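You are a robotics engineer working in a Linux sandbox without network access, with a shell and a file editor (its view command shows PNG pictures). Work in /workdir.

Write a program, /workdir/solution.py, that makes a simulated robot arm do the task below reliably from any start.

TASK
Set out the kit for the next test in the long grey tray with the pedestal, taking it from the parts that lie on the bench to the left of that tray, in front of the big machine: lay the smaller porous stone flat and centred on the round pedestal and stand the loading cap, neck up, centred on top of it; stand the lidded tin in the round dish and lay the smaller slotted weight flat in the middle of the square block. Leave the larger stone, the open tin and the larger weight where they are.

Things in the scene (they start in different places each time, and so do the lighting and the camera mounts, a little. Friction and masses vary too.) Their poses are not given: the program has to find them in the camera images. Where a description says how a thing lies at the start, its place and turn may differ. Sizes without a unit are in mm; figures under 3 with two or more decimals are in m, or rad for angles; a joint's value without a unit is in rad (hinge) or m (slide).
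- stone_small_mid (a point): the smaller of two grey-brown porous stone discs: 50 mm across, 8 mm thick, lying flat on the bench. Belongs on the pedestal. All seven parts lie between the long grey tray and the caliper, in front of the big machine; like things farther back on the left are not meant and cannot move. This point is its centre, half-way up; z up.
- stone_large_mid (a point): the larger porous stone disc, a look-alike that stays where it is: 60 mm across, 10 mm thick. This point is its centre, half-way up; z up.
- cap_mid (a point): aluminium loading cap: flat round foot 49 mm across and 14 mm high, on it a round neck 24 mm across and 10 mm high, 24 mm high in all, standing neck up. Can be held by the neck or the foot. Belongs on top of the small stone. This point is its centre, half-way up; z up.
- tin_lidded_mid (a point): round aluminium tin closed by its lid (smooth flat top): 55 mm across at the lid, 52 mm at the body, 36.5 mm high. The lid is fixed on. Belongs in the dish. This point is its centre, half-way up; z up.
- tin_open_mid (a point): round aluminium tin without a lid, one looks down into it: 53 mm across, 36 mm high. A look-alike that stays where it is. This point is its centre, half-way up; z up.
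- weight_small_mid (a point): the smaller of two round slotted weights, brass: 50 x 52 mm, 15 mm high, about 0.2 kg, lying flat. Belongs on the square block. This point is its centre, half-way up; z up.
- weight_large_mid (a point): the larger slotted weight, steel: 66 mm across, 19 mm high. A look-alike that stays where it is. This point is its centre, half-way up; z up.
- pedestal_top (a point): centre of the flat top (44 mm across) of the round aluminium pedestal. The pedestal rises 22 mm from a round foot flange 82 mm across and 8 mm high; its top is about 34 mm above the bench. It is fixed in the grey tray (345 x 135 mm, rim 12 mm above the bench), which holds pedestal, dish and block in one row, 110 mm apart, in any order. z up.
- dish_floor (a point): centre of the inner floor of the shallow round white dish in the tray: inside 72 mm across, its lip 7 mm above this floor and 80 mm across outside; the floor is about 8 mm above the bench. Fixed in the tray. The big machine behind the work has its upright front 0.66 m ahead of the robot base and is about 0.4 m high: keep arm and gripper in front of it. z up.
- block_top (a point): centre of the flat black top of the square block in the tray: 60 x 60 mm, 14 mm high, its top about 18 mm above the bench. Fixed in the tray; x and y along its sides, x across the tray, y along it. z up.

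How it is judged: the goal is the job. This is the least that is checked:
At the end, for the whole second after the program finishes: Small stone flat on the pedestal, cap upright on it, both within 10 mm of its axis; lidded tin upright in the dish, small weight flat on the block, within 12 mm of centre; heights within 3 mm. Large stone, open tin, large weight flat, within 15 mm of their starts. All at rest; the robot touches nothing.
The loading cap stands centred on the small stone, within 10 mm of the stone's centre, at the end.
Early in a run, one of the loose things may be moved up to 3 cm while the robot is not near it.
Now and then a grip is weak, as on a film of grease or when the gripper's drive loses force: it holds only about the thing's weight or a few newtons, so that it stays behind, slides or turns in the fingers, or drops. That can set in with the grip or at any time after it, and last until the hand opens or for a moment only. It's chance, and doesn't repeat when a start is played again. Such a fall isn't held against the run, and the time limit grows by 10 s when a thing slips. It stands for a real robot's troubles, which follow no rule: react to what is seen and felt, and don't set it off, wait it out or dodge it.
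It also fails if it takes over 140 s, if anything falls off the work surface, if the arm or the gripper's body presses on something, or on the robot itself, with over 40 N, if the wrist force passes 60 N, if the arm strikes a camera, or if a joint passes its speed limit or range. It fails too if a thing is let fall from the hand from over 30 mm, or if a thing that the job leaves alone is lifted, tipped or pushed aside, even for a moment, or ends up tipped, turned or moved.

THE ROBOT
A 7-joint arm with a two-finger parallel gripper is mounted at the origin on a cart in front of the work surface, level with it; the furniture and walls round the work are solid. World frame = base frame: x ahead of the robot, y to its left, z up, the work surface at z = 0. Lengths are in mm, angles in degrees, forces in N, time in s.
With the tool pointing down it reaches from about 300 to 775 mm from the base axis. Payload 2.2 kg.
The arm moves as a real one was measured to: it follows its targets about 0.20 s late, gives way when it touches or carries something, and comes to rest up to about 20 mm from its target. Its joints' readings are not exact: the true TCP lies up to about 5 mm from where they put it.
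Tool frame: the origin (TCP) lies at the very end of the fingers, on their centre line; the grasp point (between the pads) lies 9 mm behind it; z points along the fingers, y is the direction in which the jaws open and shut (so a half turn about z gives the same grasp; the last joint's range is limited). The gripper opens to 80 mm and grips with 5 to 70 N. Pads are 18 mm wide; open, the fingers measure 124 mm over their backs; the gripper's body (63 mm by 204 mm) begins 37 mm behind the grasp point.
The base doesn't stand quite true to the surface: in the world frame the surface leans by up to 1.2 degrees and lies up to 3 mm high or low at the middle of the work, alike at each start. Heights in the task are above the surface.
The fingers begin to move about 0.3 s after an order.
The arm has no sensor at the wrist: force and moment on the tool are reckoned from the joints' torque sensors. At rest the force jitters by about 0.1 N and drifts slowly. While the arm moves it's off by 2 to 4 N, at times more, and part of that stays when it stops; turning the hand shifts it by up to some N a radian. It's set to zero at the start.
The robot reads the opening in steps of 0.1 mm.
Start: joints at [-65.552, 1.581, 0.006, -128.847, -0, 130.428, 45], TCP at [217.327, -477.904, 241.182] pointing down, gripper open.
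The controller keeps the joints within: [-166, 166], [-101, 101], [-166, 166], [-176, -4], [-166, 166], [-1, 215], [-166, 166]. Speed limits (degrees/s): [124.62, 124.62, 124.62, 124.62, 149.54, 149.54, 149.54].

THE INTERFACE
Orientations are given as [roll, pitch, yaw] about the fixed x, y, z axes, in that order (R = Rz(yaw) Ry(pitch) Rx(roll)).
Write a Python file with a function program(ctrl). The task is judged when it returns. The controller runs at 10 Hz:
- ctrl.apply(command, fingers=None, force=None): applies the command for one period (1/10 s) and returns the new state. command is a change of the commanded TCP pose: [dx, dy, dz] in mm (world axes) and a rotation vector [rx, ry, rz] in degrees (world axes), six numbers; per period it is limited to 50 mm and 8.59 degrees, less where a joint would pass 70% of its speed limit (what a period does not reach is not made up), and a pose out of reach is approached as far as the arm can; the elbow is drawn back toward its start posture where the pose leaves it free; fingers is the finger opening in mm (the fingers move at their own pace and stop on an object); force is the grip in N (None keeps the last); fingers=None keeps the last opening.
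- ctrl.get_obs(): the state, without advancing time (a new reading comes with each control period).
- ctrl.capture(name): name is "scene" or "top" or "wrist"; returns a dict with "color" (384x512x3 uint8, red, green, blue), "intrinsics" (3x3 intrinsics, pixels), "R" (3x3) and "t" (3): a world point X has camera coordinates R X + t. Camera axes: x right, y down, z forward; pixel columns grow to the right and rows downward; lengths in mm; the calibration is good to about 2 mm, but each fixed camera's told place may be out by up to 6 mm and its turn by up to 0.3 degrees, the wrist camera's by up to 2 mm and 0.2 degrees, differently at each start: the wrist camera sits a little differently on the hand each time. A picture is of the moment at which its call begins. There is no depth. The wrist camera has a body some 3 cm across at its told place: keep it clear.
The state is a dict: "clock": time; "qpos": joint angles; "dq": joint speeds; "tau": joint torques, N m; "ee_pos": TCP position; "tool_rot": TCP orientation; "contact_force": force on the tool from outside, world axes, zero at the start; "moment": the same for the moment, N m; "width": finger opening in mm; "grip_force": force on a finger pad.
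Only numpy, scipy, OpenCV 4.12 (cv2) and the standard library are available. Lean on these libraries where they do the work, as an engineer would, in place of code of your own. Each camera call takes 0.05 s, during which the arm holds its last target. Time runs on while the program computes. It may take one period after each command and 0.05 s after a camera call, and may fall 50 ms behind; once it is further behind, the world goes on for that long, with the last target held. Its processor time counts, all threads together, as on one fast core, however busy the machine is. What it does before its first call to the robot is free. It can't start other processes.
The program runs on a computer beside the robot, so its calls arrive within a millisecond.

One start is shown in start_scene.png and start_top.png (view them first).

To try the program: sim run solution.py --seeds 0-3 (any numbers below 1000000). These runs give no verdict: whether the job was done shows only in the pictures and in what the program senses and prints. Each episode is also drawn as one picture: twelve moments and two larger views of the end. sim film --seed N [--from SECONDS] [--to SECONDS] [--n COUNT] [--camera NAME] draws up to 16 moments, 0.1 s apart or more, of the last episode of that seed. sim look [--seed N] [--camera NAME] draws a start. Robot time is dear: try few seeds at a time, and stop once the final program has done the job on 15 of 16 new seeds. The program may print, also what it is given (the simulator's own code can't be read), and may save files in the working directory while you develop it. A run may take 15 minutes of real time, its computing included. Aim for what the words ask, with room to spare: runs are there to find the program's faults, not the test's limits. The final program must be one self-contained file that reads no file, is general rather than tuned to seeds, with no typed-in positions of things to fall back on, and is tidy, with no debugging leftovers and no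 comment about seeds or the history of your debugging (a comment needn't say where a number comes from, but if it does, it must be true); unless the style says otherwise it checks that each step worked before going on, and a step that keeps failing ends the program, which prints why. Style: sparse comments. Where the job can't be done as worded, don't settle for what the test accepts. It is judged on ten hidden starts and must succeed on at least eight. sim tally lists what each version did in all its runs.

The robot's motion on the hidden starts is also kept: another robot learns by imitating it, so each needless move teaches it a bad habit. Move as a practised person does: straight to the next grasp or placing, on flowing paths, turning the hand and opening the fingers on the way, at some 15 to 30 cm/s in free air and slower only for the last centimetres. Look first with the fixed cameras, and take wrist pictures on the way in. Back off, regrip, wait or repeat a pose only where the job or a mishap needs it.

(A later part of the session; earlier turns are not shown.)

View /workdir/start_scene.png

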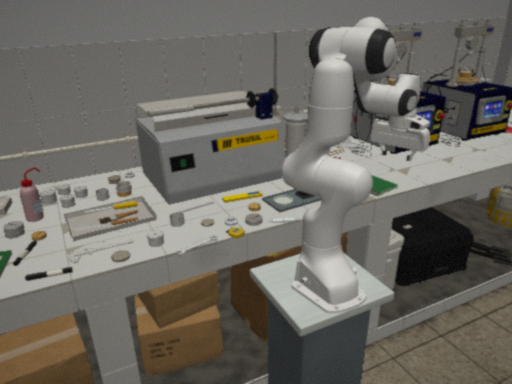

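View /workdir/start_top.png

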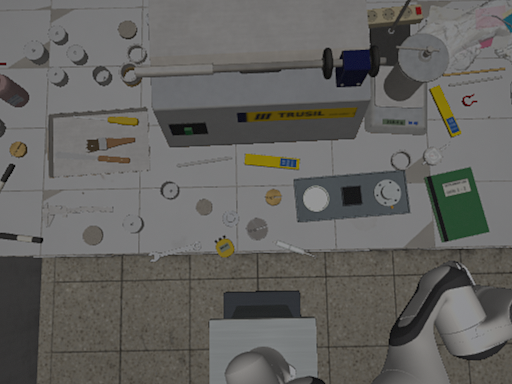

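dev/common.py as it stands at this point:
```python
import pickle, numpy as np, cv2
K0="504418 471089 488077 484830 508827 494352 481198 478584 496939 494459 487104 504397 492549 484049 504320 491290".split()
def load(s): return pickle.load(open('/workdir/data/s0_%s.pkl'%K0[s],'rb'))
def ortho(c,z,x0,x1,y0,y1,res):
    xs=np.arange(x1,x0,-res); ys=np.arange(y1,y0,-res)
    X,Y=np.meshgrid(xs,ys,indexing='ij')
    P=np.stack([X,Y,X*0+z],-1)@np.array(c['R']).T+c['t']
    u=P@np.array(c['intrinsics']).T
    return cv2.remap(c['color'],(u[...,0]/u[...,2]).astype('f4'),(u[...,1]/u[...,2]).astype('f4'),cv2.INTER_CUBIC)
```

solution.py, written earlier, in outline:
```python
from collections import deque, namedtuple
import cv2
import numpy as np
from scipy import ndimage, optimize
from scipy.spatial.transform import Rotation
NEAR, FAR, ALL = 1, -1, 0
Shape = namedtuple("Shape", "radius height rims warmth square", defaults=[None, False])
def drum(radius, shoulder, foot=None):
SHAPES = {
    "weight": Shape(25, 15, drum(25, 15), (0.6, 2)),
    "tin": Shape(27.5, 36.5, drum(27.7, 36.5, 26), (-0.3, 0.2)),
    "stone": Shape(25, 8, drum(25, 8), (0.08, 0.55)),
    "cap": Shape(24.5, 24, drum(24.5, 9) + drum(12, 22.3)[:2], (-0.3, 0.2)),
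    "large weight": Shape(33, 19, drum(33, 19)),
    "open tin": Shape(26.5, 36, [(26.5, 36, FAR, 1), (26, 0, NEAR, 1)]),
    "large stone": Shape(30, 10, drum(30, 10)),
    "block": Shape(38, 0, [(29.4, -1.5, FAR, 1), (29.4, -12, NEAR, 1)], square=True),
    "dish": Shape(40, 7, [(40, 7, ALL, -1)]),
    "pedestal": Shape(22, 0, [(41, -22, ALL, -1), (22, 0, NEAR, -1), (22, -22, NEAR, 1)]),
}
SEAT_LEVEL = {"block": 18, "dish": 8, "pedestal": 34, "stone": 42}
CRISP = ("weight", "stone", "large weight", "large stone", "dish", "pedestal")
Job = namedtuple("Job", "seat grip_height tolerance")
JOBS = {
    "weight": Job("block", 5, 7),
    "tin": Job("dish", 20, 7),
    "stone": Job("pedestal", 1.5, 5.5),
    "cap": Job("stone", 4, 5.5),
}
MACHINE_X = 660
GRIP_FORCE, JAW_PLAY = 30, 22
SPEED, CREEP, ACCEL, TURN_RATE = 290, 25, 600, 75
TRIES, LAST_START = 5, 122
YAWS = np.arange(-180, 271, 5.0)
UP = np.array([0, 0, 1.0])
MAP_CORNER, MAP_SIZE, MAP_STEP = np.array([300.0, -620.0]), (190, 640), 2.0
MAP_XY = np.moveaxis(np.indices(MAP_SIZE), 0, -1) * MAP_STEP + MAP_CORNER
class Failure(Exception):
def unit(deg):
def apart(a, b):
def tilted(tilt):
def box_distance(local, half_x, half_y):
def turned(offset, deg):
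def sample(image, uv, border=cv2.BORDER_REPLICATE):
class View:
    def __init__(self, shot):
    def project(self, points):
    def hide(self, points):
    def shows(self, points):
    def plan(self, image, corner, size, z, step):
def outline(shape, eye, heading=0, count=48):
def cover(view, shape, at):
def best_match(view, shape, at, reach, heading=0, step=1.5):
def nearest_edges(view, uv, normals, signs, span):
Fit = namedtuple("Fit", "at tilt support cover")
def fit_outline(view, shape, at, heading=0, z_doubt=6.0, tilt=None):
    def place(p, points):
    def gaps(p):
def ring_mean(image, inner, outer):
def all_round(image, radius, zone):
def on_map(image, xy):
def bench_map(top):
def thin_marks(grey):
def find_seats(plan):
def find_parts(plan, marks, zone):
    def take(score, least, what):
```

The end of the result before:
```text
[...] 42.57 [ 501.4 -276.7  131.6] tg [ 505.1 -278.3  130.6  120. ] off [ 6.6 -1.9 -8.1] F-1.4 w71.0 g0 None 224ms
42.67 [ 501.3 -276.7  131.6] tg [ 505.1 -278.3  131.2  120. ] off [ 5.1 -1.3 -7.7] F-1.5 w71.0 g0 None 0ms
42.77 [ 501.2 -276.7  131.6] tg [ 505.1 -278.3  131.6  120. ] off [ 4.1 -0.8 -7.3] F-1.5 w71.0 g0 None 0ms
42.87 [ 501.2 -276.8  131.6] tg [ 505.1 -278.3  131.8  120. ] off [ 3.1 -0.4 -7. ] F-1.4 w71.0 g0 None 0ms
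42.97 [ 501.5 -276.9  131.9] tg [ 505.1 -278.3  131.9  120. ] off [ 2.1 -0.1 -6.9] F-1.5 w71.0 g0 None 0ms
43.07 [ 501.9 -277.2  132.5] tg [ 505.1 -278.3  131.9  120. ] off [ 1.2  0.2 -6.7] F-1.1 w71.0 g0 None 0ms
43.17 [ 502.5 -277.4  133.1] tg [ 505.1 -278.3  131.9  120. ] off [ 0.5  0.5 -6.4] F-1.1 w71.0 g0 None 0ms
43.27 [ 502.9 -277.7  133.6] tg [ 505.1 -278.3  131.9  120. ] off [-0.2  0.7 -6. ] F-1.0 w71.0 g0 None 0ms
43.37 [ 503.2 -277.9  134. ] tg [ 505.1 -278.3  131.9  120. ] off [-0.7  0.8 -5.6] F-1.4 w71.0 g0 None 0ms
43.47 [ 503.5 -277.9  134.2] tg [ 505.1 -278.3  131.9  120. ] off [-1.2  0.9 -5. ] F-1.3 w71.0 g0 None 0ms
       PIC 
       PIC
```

```bash
cd /workdir/dev; cat > ident.py <<'E'
from common import *
from scipy.spatial.transform import Rotation as Ro
from scipy.optimize import least_squares
np.set_printoptions(precision=3,suppress=True,linewidth=200)
DH=[(0,333,0),(0,0,-90),(0,316,90),(82.5,0,90),(-82.5,384,-90),(0,0,90),(88,0,90)]
def fk(q):
    R=np.eye(3);p=np.zeros(3);Z=[];O=[];Rs=[]
    for (a,d,al),t in zip(DH,q):
        ca,sa,c,s=np.cos(np.radians(al)),np.sin(np.radians(al)),np.cos(t),np.sin(t)
        p=p+R@[a,-sa*d,ca*d];R=R@np.array([[c,-s,0],[s*ca,c*ca,-sa],[s*sa,c*sa,ca]]);Z.append(R[:,2]);O.append(p);Rs.append(R)
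    p=p+R[:,2]*TOOL;c=np.sqrt(.5);R=R@np.array([[c,c,0],[-c,c,0],[0,0,1]])
    Z=np.array(Z);O=np.array(O)
    return p,R,np.vstack([np.cross(Z,p-O).T/1000,Z.T]),(Z,O/1000,Rs)
TOOL=210.4
def dataset(name):
    log=pickle.load(open('../data/%s.pkl'%name,'rb'))[0]
    p=np.array([217.327,-477.904,241.182]);R=fk(np.radians([-65.552,1.581,0.006,-128.847,0,130.428,45]))[1];out=[]
    if name=='p1':log=log[:160]
    for o in log:
        if name=='p1': p=o['cmd'][:3];R=Ro.from_euler('xyz',[180,0,o['cmd'][3]],degrees=True).as_matrix()
        else: p=p+o['cmd'][:3];R=Ro.from_rotvec(o['cmd'][3:],degrees=True).as_matrix()@R
        q=np.radians(o['qpos']);x,Rx,J,_=fk(q)
        out.append(dict(t=o['clock'],q=q,dq=np.radians(o['dq']),J=J,p=p,R=R,e=np.r_[(p-x)/1000,Ro.from_matrix(R@Rx.T).as_rotvec()],chk=x-o['ee_pos'],o=o))
    return out
if __name__=='__main__':
    D=[dataset('p1'),dataset('r_504418')]
    print(D[0][5]['chk'],D[1][200]['chk'])
    S=[]
    for d in D:
        for a,b,c in zip(d,d[1:],d[2:]):
            if abs(c['t']-a['t']-.2)<.01 and np.abs(b['dq']).max()>.05 and b['o']['ee_pos'][2]>25: S.append((b['J'],b['dq'],(c['dq']-a['dq'])/.2,b['e']))
    J,dq,ddq,e=map(np.array,zip(*S));print(len(J))
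    W=np.array([1000]*3+[200]*3)
    for v0 in (.003,.01,.03):
        F=np.concatenate([J*x[:,None] for x in (dq,ddq,np.tanh(dq/v0),dq*0+1)],2)
        c=np.linalg.lstsq((F*W[:,None]).reshape(-1,28),(e*W).ravel(),rcond=None)[0]
        print(v0,((F@c-e)*W).std(0));print(c.reshape(4,7)*np.array([1,1,57.3,57.3])[:,None])
E
python3 ident.py
```

```text
[ 0.063 -0.138  8.799] [0.044 0.061 8.8  ]
190
0.003 [3.014 2.839 3.631 2.018 2.119 1.283]
[[ 0.156  0.23   0.153  0.239  0.22   0.305  0.193]
 [ 0.015  0.022  0.011  0.022  0.005  0.026  0.013]
 [ 0.248  0.69   0.234  0.713  0.688  0.324  0.75 ]
 [ 0.549  0.361 -0.455 -0.301  0.182  1.341 -0.145]]
0.01 [3.097 2.867 3.543 2.034 2.077 1.327]
[[ 0.156  0.225  0.148  0.232  0.207  0.301  0.191]
 [ 0.015  0.022  0.011  0.021  0.005  0.025  0.013]
 [ 0.265  0.798  0.267  0.846  0.759  0.329  0.796]
 [ 0.489  0.379 -0.405 -0.274  0.165  1.345 -0.144]]
0.03 [3.402 3.044 3.584 2.065 2.142 1.406]
[[ 0.154  0.226  0.146  0.231  0.186  0.306  0.19 ]
 [ 0.015  0.022  0.011  0.021  0.007  0.026  0.013]
 [ 0.306  0.757  0.297  0.857  0.899  0.324  0.829]
 [ 0.326  0.39  -0.258 -0.272  0.098  1.343 -0.093]]
```

```bash
cd /workdir/dev; sed -i 's/TOOL=210.4/TOOL=219.2/' ident.py; cat >> ident.py <<'E'
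    print('hybrid')
    def res(p,ret=False):
        kq=np.exp(p[:7]);kx=np.r_[[np.exp(p[7])]*3,[np.exp(p[8])]*3]
        K=np.diag(kq)+np.einsum('nij,i,nik->njk',J,kx,J);C=J@np.linalg.inv(K)
        JT=J.transpose(0,2,1)
        Bs=[np.einsum('nij,nj->ni',C@JT[:,:,sl]@J[:,sl],x)[...,None] for sl in (slice(0,3),slice(3,6)) for x in (dq,ddq)]
        F=np.concatenate([C*x[:,None] for x in (dq,ddq,np.tanh(dq/.005),dq*0+1)]+Bs+[np.einsum('nij,nj->ni',J,dq)[...,None]],2)
        A=(F*W[:,None]).reshape(-1,F.shape[2]);c=np.linalg.solve(A.T@A+1e-2*np.eye(A.shape[1]),A.T@(e*W).ravel())
        r=(F@c-e)*W
        return (r,c) if ret else np.r_[r.ravel(),2*(p-p0)]
    p0=np.log([40,30,50,25,35,25,10,400,15]);r=least_squares(res,p0);rr,c=res(r.x,True);print(np.exp(r.x),rr.std(0));print(c[:28].reshape(4,7),c[28:])
E
python3 ident.py
```

```text
[-0. -0.  0.] [ 0. -0.  0.]
190
0.003 [3.149 2.975 3.559 1.832 2.156 1.27 ]
[[ 0.157  0.228  0.15   0.236  0.213  0.304  0.193]
 [ 0.015  0.021  0.009  0.022  0.006  0.026  0.013]
 [ 0.269  0.704  0.221  0.72   0.68   0.371  0.754]
 [ 0.656 -0.775 -0.543 -0.375  0.428  0.291 -0.317]]
0.01 [3.281 3.029 3.453 1.845 2.112 1.314]
[[ 0.157  0.222  0.146  0.23   0.2    0.3    0.191]
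 [ 0.015  0.021  0.009  0.021  0.006  0.025  0.013]
 [ 0.285  0.812  0.253  0.843  0.758  0.374  0.802]
 [ 0.588 -0.757 -0.485 -0.348  0.407  0.296 -0.314]]
0.03 [3.623 3.195 3.496 1.874 2.184 1.397]
[[ 0.155  0.223  0.144  0.229  0.175  0.305  0.19 ]
 [ 0.014  0.021  0.01   0.021  0.008  0.026  0.013]
 [ 0.331  0.768  0.281  0.838  0.921  0.372  0.841]
 [ 0.416 -0.746 -0.329 -0.345  0.334  0.294 -0.26 ]]
hybrid
[ 23.483  60.379 124.814  23.145  17.183  43.493   8.402 182.185  16.377] [2.077 2.31  1.86  0.96  1.047 0.876]
[[ 3.095  5.36  13.056  4.094 -0.522  0.754  0.556]
 [ 0.086  1.833 -1.631  0.43   0.213  0.748  0.135]
 [ 0.572  1.561  2.315  0.823  0.475  0.914  0.298]
 [ 0.213 -1.517 -0.374  0.525  0.146  0.429 -0.059]] [-11.842   3.677   0.513   0.206   0.154]
```

```bash
cd /workdir/dev; cat > ident2.py <<'E'
from ident import *
Q0=np.radians([-65.552,1.581,0.006,-128.847,0,130.428,45])
def ik(q,p,R,k):
    for it in range(3):
        x,Rx,J,_=fk(q);Ji=np.linalg.pinv(J)
        q=q+Ji@np.r_[(p-x)/1000,Ro.from_matrix(R@Rx.T).as_rotvec()]
        if it==0:q=q+k*(np.eye(7)-Ji@J)@(Q0-q)
    return q
MS=[4.97,.647,3.229,3.588,1.226,1.667,1.6]
CM=[(0.0039,0.0021,-0.0476),(-0.0031,-0.0287,0.0035),(0.0275,0.0393,-0.0665),(-0.0532,0.1044,0.0275),(-0.012,0.041,-0.0384),(0.0601,-0.0141,-0.0105),(0.005,-0.002,0.11)]
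IN=[(.7,.7,.009),(.008,.028,.026),(.037,.036,.011),(.026,.02,.028),(.036,.029,.009),(.002,.004,.005),(.017,.015,.008)]
def mass(q):
    Z,O,Rs=fk(q)[3];M=np.zeros((7,7));G=[]
    for i in range(7):
        c=O[i]+Rs[i]@CM[i];Jv=np.cross(Z,c-O).T*(np.arange(7)<=i);Jw=Z.T*(np.arange(7)<=i)
        M+=MS[i]*Jv.T@Jv+Jw.T@Rs[i]@np.diag(IN[i])@Rs[i].T@Jw;G.append(Jv[2]*9.81)
    return M,np.array(G)
if __name__=='__main__':
  for n in ('p1','r_504418'):
    d=dataset(n)
    for k in (0,.02,.05,.1,.15,.2,.3,.5):
        q=Q0;E=[]
        for s in d:
            q=ik(q,s['p'],s['R'],k);N=np.linalg.svd(s['J'])[2][-1];E.append(N@(q-s['q']))
        print(n,k,np.degrees(np.sqrt(np.mean(np.square(E)))))
E
python3 ident2.py
```

```text
p1 0 38.54311951855454
p1 0.02 31.57135447252163
p1 0.05 28.59277494326505
p1 0.1 27.268886552531175
p1 0.15 26.845561171428717
p1 0.2 26.656486231604028
p1 0.3 26.49261622560179
p1 0.5 26.37869570696697
r_504418 0 46.8608096705198
r_504418 0.02 70.0762622628842
r_504418 0.05 71.82584190408042
r_504418 0.1 72.52133198198179
r_504418 0.15 72.75931693683232
r_504418 0.2 72.86917182222528
r_504418 0.3 72.96753826304811
r_504418 0.5 73.0364483655864
```

```bash
cd /workdir/dev; cat > ident3.py <<'E'
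from ident2 import *
def ik2(q,p,R,k,mask):
    for it in range(3):
        x,Rx,J,_=fk(q);Ji=np.linalg.pinv(J)
        q=q+Ji@np.r_[(p-x)/1000,Ro.from_matrix(R@Rx.T).as_rotvec()]
        if it==0:q=q+k*(np.eye(7)-Ji@J)@((Q0-q)*mask)
    return q
if __name__=='__main__':
  for n in ('p1','r_504418'):
    d=dataset(n)
    for mask in ([0,0,1,0,0,0,0],[0,0,1,0,1,0,0],[0,1,1,1,1,1,0]):
      o=[]
      for k in (.05,.1,.15,.2,.3,.5,.8):
        q=Q0;E=[]
        for s in d:
            q=ik2(q,s['p'],s['R'],k,mask);N=np.linalg.svd(s['J'])[2][-1];E.append(N@(q-s['q']))
        o.append(np.degrees(np.sqrt(np.mean(np.square(E)))))
      print(n,mask,np.array(o))
E
python3 ident3.py
```

```text
p1 [0, 0, 1, 0, 0, 0, 0] [ 5.784  4.208  7.905  9.857 11.838 13.428 14.312]
p1 [0, 0, 1, 0, 1, 0, 0] [ 2.38   5.657  8.756 10.424 12.164 13.596 14.405]
p1 [0, 1, 1, 1, 1, 1, 0] [ 2.049  5.898  8.891 10.514 12.214 13.619 14.416]
r_504418 [0, 0, 1, 0, 0, 0, 0] [7.201 1.267 2.677 4.245 6.079 7.696 8.583]
r_504418 [0, 0, 1, 0, 1, 0, 0] [1.14  3.935 5.819 6.872 7.985 8.899 9.411]
r_504418 [0, 1, 1, 1, 1, 1, 0] [0.992 3.944 5.802 6.839 7.932 8.826 9.325]
```

```bash
cd /workdir/dev; cat > ident4.py <<'E'
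from ident3 import *
import sys
DT=.0125
def prep(n):
    d=dataset(n);q=Q0;segs=[];cur=[]
    for s in d:
        q=ik2(q,s['p'],s['R'],.045,[0,1,1,1,1,1,0]);N=np.linalg.svd(s['J'])[2][-1]
        q=ik2(q-.1*N*(N@(q-s['q']-.2*s['dq'])),s['p'],s['R'],0,0)
        s['qc']=q;s['M'],s['G']=mass(s['q']);o=s['o']
        s['m']={'weight':.2,'tin':.04,'stone':.03,'cap':.07}.get(o.get('held'),0)
        z=o['ee_pos'][2]
        bad=o['contact_force'][2]>2.3 or (z<10 and n=='p1') or (n!='p1' and ((o['grip_force']>1 and z<46 and np.abs(s['dq']).max()<.03) or z<7 or o['cpu']>.1))
        if bad:
            if len(cur)>8:segs.append(cur)
            cur=[]
        else:cur.append(s)
    if len(cur)>8:segs.append(cur)
    return segs
def unpack(P):
    E=np.exp(P);return dict(kp=E[:,:7],kd=E[:,7:14],arm=E[:,14:21],f=E[:,21:28],kx=E[:,[28]*3+[29]*3],dx=E[:,[30]*3+[31]*3],v0=E[:,32:33],tau=E[:,33:34],g=P[:,34:37],b=P[:,37:44],ramp=P[:,44:45],ff=P[:,45:46])
def substep(p,q,v,u,J,M,G,m,vu=0):
    K=np.einsum('ij,ni,ik->njk',J,p['kx'],J)+p['kp'][:,None]*np.eye(7)
    D=np.einsum('ij,ni,ik->njk',J,p['dx'],J)+p['kd'][:,None]*np.eye(7)
    Mm=M+p['arm'][:,None]*np.eye(7)
    rhs=(Mm@v[...,None])[...,0]+DT*((K@(u-q)[...,None])[...,0]+p['b']+p['g']@G[[3,5,6]]-m*G[6])
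    w=v
    for it in range(3):
        w=np.linalg.solve(Mm+DT*(D+(p['f']/np.sqrt(w*w+p['v0']**2))[:,None]*np.eye(7)),rhs[...,None])[...,0]
    return q+DT*w,w
def simulate(P,segs):
    p=unpack(P);out=[];n=len(P)
    for seg in segs:
        q=np.tile(seg[0]['q'],(n,1));v=np.tile(seg[0]['dq'],(n,1));u=np.tile(seg[0]['qc'],(n,1))
        for a,b in zip(seg,seg[1:]):
            N=round((b['t']-a['t'])/DT)
            for i in range(N):
                j=i-(N-8);uc=a['qc'] if j<0 else a['qc']+(b['qc']-a['qc'])*(1-p['ramp']*(1-(j+1)/8))
                u=u+(uc-u)*(1-np.exp(-DT/p['tau']))
                q,v=substep(p,q,v,u,b['J'],b['M'],b['G'],b['m'])
            out.append((q-b['q'])@b['J'].T*[1000,1000,1000,200,200,200])
    return np.stack(out,1)
if __name__=='__main__':
    segs=sum([prep(n) for n in sys.argv[1:]],[]);print([len(s) for s in segs])
    P0=np.r_[np.log([40,30,50,25,35,25,10,4,6,5,5,3,2,1]+[.1]*7+[.5,.8,.5,.8,.4,.3,.15,400,15,37,2,.003,.03]),np.zeros(10),.5,0]
    def f(P):return np.c_[simulate(P,segs).reshape(len(P),-1),1.5*(P-P0)]
    def jac(x):
        r=f(np.vstack([x,x+1e-3*np.eye(len(x))]));return ((r[1:]-r[0])/1e-3).T
    r=least_squares(lambda x:f(x[None])[0],P0,jac,loss='soft_l1',max_nfev=40)
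    e=simulate(r.x[None],segs)[0];print(e.std(0),np.median(np.abs(e),0))
    for k,v in unpack(r.x[None]).items():print(k,v[0])
    np.save('../data/P.npy',r.x)
E
time OMP_NUM_THREADS=1 python3 ident4.py p1 r_504418
```

```text
[132, 10, 35, 22, 43, 26, 34, 31, 23, 14, 16, 25, 15, 9]
[0.731 0.817 0.675 0.306 0.271 0.24 ] [0.446 0.588 0.319 0.193 0.161 0.132]
kp [37.595 62.296 82.512 24.01  49.588 71.43   8.27 ]
kd [ 7.156 13.497 14.142  7.153  6.846  9.594  1.329]
arm [0.045 0.565 0.074 0.277 0.083 0.379 0.067]
f [0.686 1.511 0.898 0.885 1.092 1.589 0.28 ]
kx [308.986 308.986 308.986  10.798  10.798  10.798]
dx [30.155 30.155 30.155  1.67   1.67   1.67 ]
v0 [0.001]
tau [0.021]
g [ 0.191 -0.243 -0.268]
b [-0.22  -0.046  0.075  0.493 -0.249  0.118  0.06 ]
ramp [1.821]
ff [0.]

real	0m26.491s
user	0m26.318s
sys	0m0.091s
```

```bash
cd /workdir/dev; cat > tune.py <<'E'
import sys;sys.path.insert(0,'/workdir')
from ident4 import *
import solution as S
from multiprocessing import Pool
PF=np.load('../data/P.npy')
class Env:
    def __init__(s,seed):
        r=np.random.default_rng(seed);P=PF.copy();P[21:28]+=r.normal(0,.15,7)+r.normal(0,.15);P[:14]+=r.normal(0,.08,14);s.p=unpack(P[None])
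        s.q=Q0[None].copy();s.v=s.q*0;s.u=s.q.copy();s.qc=Q0.copy();s.x,s.R=fk(Q0)[:2];s.t=0;s.m=0
        for i in range(3):s.apply(np.zeros(6))
    def run(s,a,b,n):
        J=fk(s.q[0])[2];M,G=mass(s.q[0])
        for j in range(n):
            s.u=s.u+(a+(b-a)*(1-s.p['ramp']*(1-(j+1)/8))-s.u)*(1-np.exp(-DT/s.p['tau']))
            s.q,s.v=substep(s.p,s.q,s.v,s.u,J,M,G,s.m);s.t+=DT
    def apply(s,c,*a):
        s.x=s.x+c[:3];s.R=Ro.from_rotvec(c[3:],degrees=True).as_matrix()@s.R
        a=s.qc;s.qc=ik2(a,s.x,s.R,.045,[0,1,1,1,1,1,0]);s.run(a,s.qc,8);s.c=c;return s.get_obs()
    def get_obs(s):
        x,R=fk(s.q[0])[:2];return dict(clock=s.t,qpos=np.degrees(s.q[0]),dq=np.degrees(s.v[0]),ee_pos=x,tool_rot=Ro.from_matrix(R).as_euler('xyz',degrees=True),width=70,contact_force=np.zeros(3))
    def capture(s,n=0):s.run(s.qc,s.qc,4)
class Arm2(S.Arm):
    def __init__(s,c,g):
        super().__init__(c);s.g=g;s.err=np.zeros(6);s.sense=np.zeros(7)
    def step(self,target=None,fingers=None):
        g=self.g
        def attitude(pose): return S.tilted(np.radians(pose[4:]))*Ro.from_euler("z",pose[3],degrees=True)
        old,then,was=self.command,self.clock,np.r_[self.target,0,0]
        self.stride=target-self.target;self.target=target.copy();ref=np.r_[target,0,0]
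        J=fk(np.radians(self.obs['qpos']))[2][[0,1,2,5,3,4]]*np.array([17.453]*3+[1]*3)[:,None]
        ms=self.model_speed;m=self.model.copy()
        for i in range(3): ms=ms+g['a']*(ref-m)-g['b']*ms;m=m+ms
        Wt=np.array([1/17.453]*3+[1]*3)
        dq=np.linalg.pinv(J*Wt[:,None])@(ms*20*Wt)
        self.sense=np.clip(self.sense+dq*.1/g['play'],-1,1)
        ff=J@(g['f']*FR*self.sense+g['l']*LAG*dq)+g['l0']*ms*20
        v=np.array([1,1,1,0,0,0.]);w=1-v
        vel=J@self.obs['dq']
        fb=(g['kp']*v+g['rp']*w)*self.err+(g['kd']*v+g['rd']*w)*(self.model_speed*20-vel)
        lim=np.array([48,48,48,8.4,2,2])
        self.command=old+np.clip(ref+ff+fb-self.offset-old,-lim,lim)
        spin=(attitude(self.command)*attitude(old).inv()).as_rotvec(degrees=True)
        self.obs=self.ctrl.apply(np.r_[(self.command-old)[:3],spin])
        for left in range(max(round((self.obs["clock"]-then)/0.05),2),0,-1):
            self.model_speed=self.model_speed+g['a']*((was if left>2 else ref)-self.model)-g['b']*self.model_speed
            self.model+=self.model_speed
        self.read();self.err=self.model-self.pose
        self.offset-=(g['ki']*v+g['ri']*w)*self.err
FR=np.array([.27,.7,.22,.72,.68,.37,.75]);LAG=np.array([.157,.228,.15,.236,.213,.304,.193])-.2
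def episode(a):
    g,seed=a;r=np.random.default_rng(seed);e=Env(seed);arm=S.Arm(e) if g is None else Arm2(e,g);out=[];C=[]
    yaw=[-35,150][seed%2]
    for i in range(4):
        pick=i%2==0;yaw+=r.uniform(-15,15)
        goal=np.array([r.uniform(410,570),r.uniform(0,450),5,yaw] if pick else [r.uniform(450,530),r.uniform(-400,-100),25,yaw])
        st=arm.target;e.m=0 if pick else r.choice([.04,.2])
        if pick: P=S.schedule(S.arch(st,goal,st[2]+12,27,np.zeros((0,3)),70,0,70))
        else: P=S.schedule(S.arch(st,goal-[0,0,12,0],st[2]+10,43,np.zeros((0,3)),70,5,25),32)
        X=[]
        for k,p in enumerate(np.vstack([P]+[P[-1:]]*(5 if pick else 0))):
            if k%3==1 and S.apart(arm.tcp,goal)<260 and p[2]>35:e.capture()
            arm.step(p);X.append(arm.pose-np.r_[goal,0,0]);C.append(e.c)
            if not pick and k>10 and X[-1][2]<0:break
        X=np.array(X);lat=np.hypot(X[:,0],X[:,1]);k0=X[:,2].argmax();ent=k0+np.argmax(X[k0:,2]<(22 if pick else 10))
        out.append((lat[ent:].max(),lat[-1],-min(X[k0:,2].min(),0)*pick,np.hypot(*X[-1,4:]),len(X)))
    return np.r_[np.sqrt(np.mean(np.square(out),0)),np.sqrt(np.mean(np.diff(np.array(C)[:,:3],2,axis=0)**2))]
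def ev(pool,G,seeds=range(4)):
    R=np.array(pool.map(episode,[(g,s) for g in G for s in seeds])).reshape(len(G),len(seeds),-1);return np.sqrt((R**2).mean(1))
G0=dict(a=.08,b=.42,play=.3,f=0,l=0,l0=0,kp=1,kd=.15,ki=.4,rp=.3,rd=0,ri=.2)
if __name__=='__main__':
  with Pool(4) as pool:
    G=[None,G0,dict(G0,f=1,l=1),dict(G0,f=1,l=1,kp=.3,kd=.05,ki=.25),dict(G0,kp=2,kd=.25,ki=.7),dict(G0,kp=2,kd=.25,ki=.7,f=1,l=1)]
    for g,r in zip(G,ev(pool,G)):print(g,r)
E
time OMP_NUM_THREADS=1 python3 tune.py
```

```text
None [ 7.463  5.435  5.194  0.739 36.842  1.036]
{'a': 0.08, 'b': 0.42, 'play': 0.3, 'f': 0, 'l': 0, 'l0': 0, 'kp': 1, 'kd': 0.15, 'ki': 0.4, 'rp': 0.3, 'rd': 0, 'ri': 0.2} [ 7.616  3.536  2.641  0.535 37.137 10.218]
{'a': 0.08, 'b': 0.42, 'play': 0.3, 'f': 1, 'l': 1, 'l0': 0, 'kp': 1, 'kd': 0.15, 'ki': 0.4, 'rp': 0.3, 'rd': 0, 'ri': 0.2} [ 6.848  3.029  2.207  0.507 36.774 11.844]
{'a': 0.08, 'b': 0.42, 'play': 0.3, 'f': 1, 'l': 1, 'l0': 0, 'kp': 0.3, 'kd': 0.05, 'ki': 0.25, 'rp': 0.3, 'rd': 0, 'ri': 0.2} [ 2.637  1.686  1.379  0.466 37.007  3.062]
{'a': 0.08, 'b': 0.42, 'play': 0.3, 'f': 0, 'l': 0, 'l0': 0, 'kp': 2, 'kd': 0.25, 'ki': 0.7, 'rp': 0.3, 'rd': 0, 'ri': 0.2} [220.283 209.018  32.54    2.652  31.358  61.032]
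{'a': 0.08, 'b': 0.42, 'play': 0.3, 'f': 1, 'l': 1, 'l0': 0, 'kp': 2, 'kd': 0.25, 'ki': 0.7, 'rp': 0.3, 'rd': 0, 'ri': 0.2} [140.776  84.223  34.17    2.284  32.858  60.814]

real	0m2.285s
user	0m7.179s
sys	0m0.073s
```

```bash
cd /workdir/dev; cat > tune2.py <<'E'
from tune import *
def cost(R):return .6*R[:,0]+R[:,1]+.4*R[:,2]+.5*R[:,3]+.35*R[:,5]
with Pool(4) as pool:
  for fixed in ({},dict(kd=0,l=0,l0=0)):
    g=dict(G0,f=1,l=1,kp=.3,kd=.04,ki=.25);g.update(fixed)
    sd=dict(a=.01,b=.05,play=.15,f=.15,l=.3,l0=.015,kp=.2,kd=.02,ki=.07,rp=.2,ri=.07);K=[k for k in sd if k not in fixed]
    mu=np.array([g[k] for k in K],float);s=np.array([sd[k] for k in K]);r=np.random.default_rng(0)
    for it in range(12):
        X=mu+s*r.normal(size=(24,len(K)));X[:,2]=np.abs(X[:,2])+.01
        c=cost(ev(pool,[dict(g,**dict(zip(K,x))) for x in X],range(it*4,it*4+4)));b=X[np.argsort(c)[:6]]
        s=.75*s+.25*np.sqrt(((b-mu)**2).mean(0));mu=b.mean(0)
    g.update(zip(K,mu));print({k:round(float(v),3) for k,v in g.items()},ev(pool,[g],range(100,116)))
E
time OMP_NUM_THREADS=1 python3 tune2.py
```

```text
{'a': 0.074, 'b': 0.396, 'play': 0.349, 'f': 0.202, 'l': 1.146, 'l0': 0.002, 'kp': 0.589, 'kd': 0.058, 'ki': 0.318, 'rp': 0.457, 'rd': 0.0, 'ri': 0.061} [[ 1.894  0.947  0.402  0.568 38.569  1.655]]
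{'a': 0.077, 'b': 0.364, 'play': 0.368, 'f': 0.698, 'l': 0.0, 'l0': 0.0, 'kp': 0.682, 'kd': 0.0, 'ki': 0.051, 'rp': 0.458, 'rd': 0.0, 'ri': 0.25} [[ 3.256  1.919  1.23   0.376 38.435  2.211]]

real	3m16.329s
user	12m45.281s
sys	0m0.134s
```

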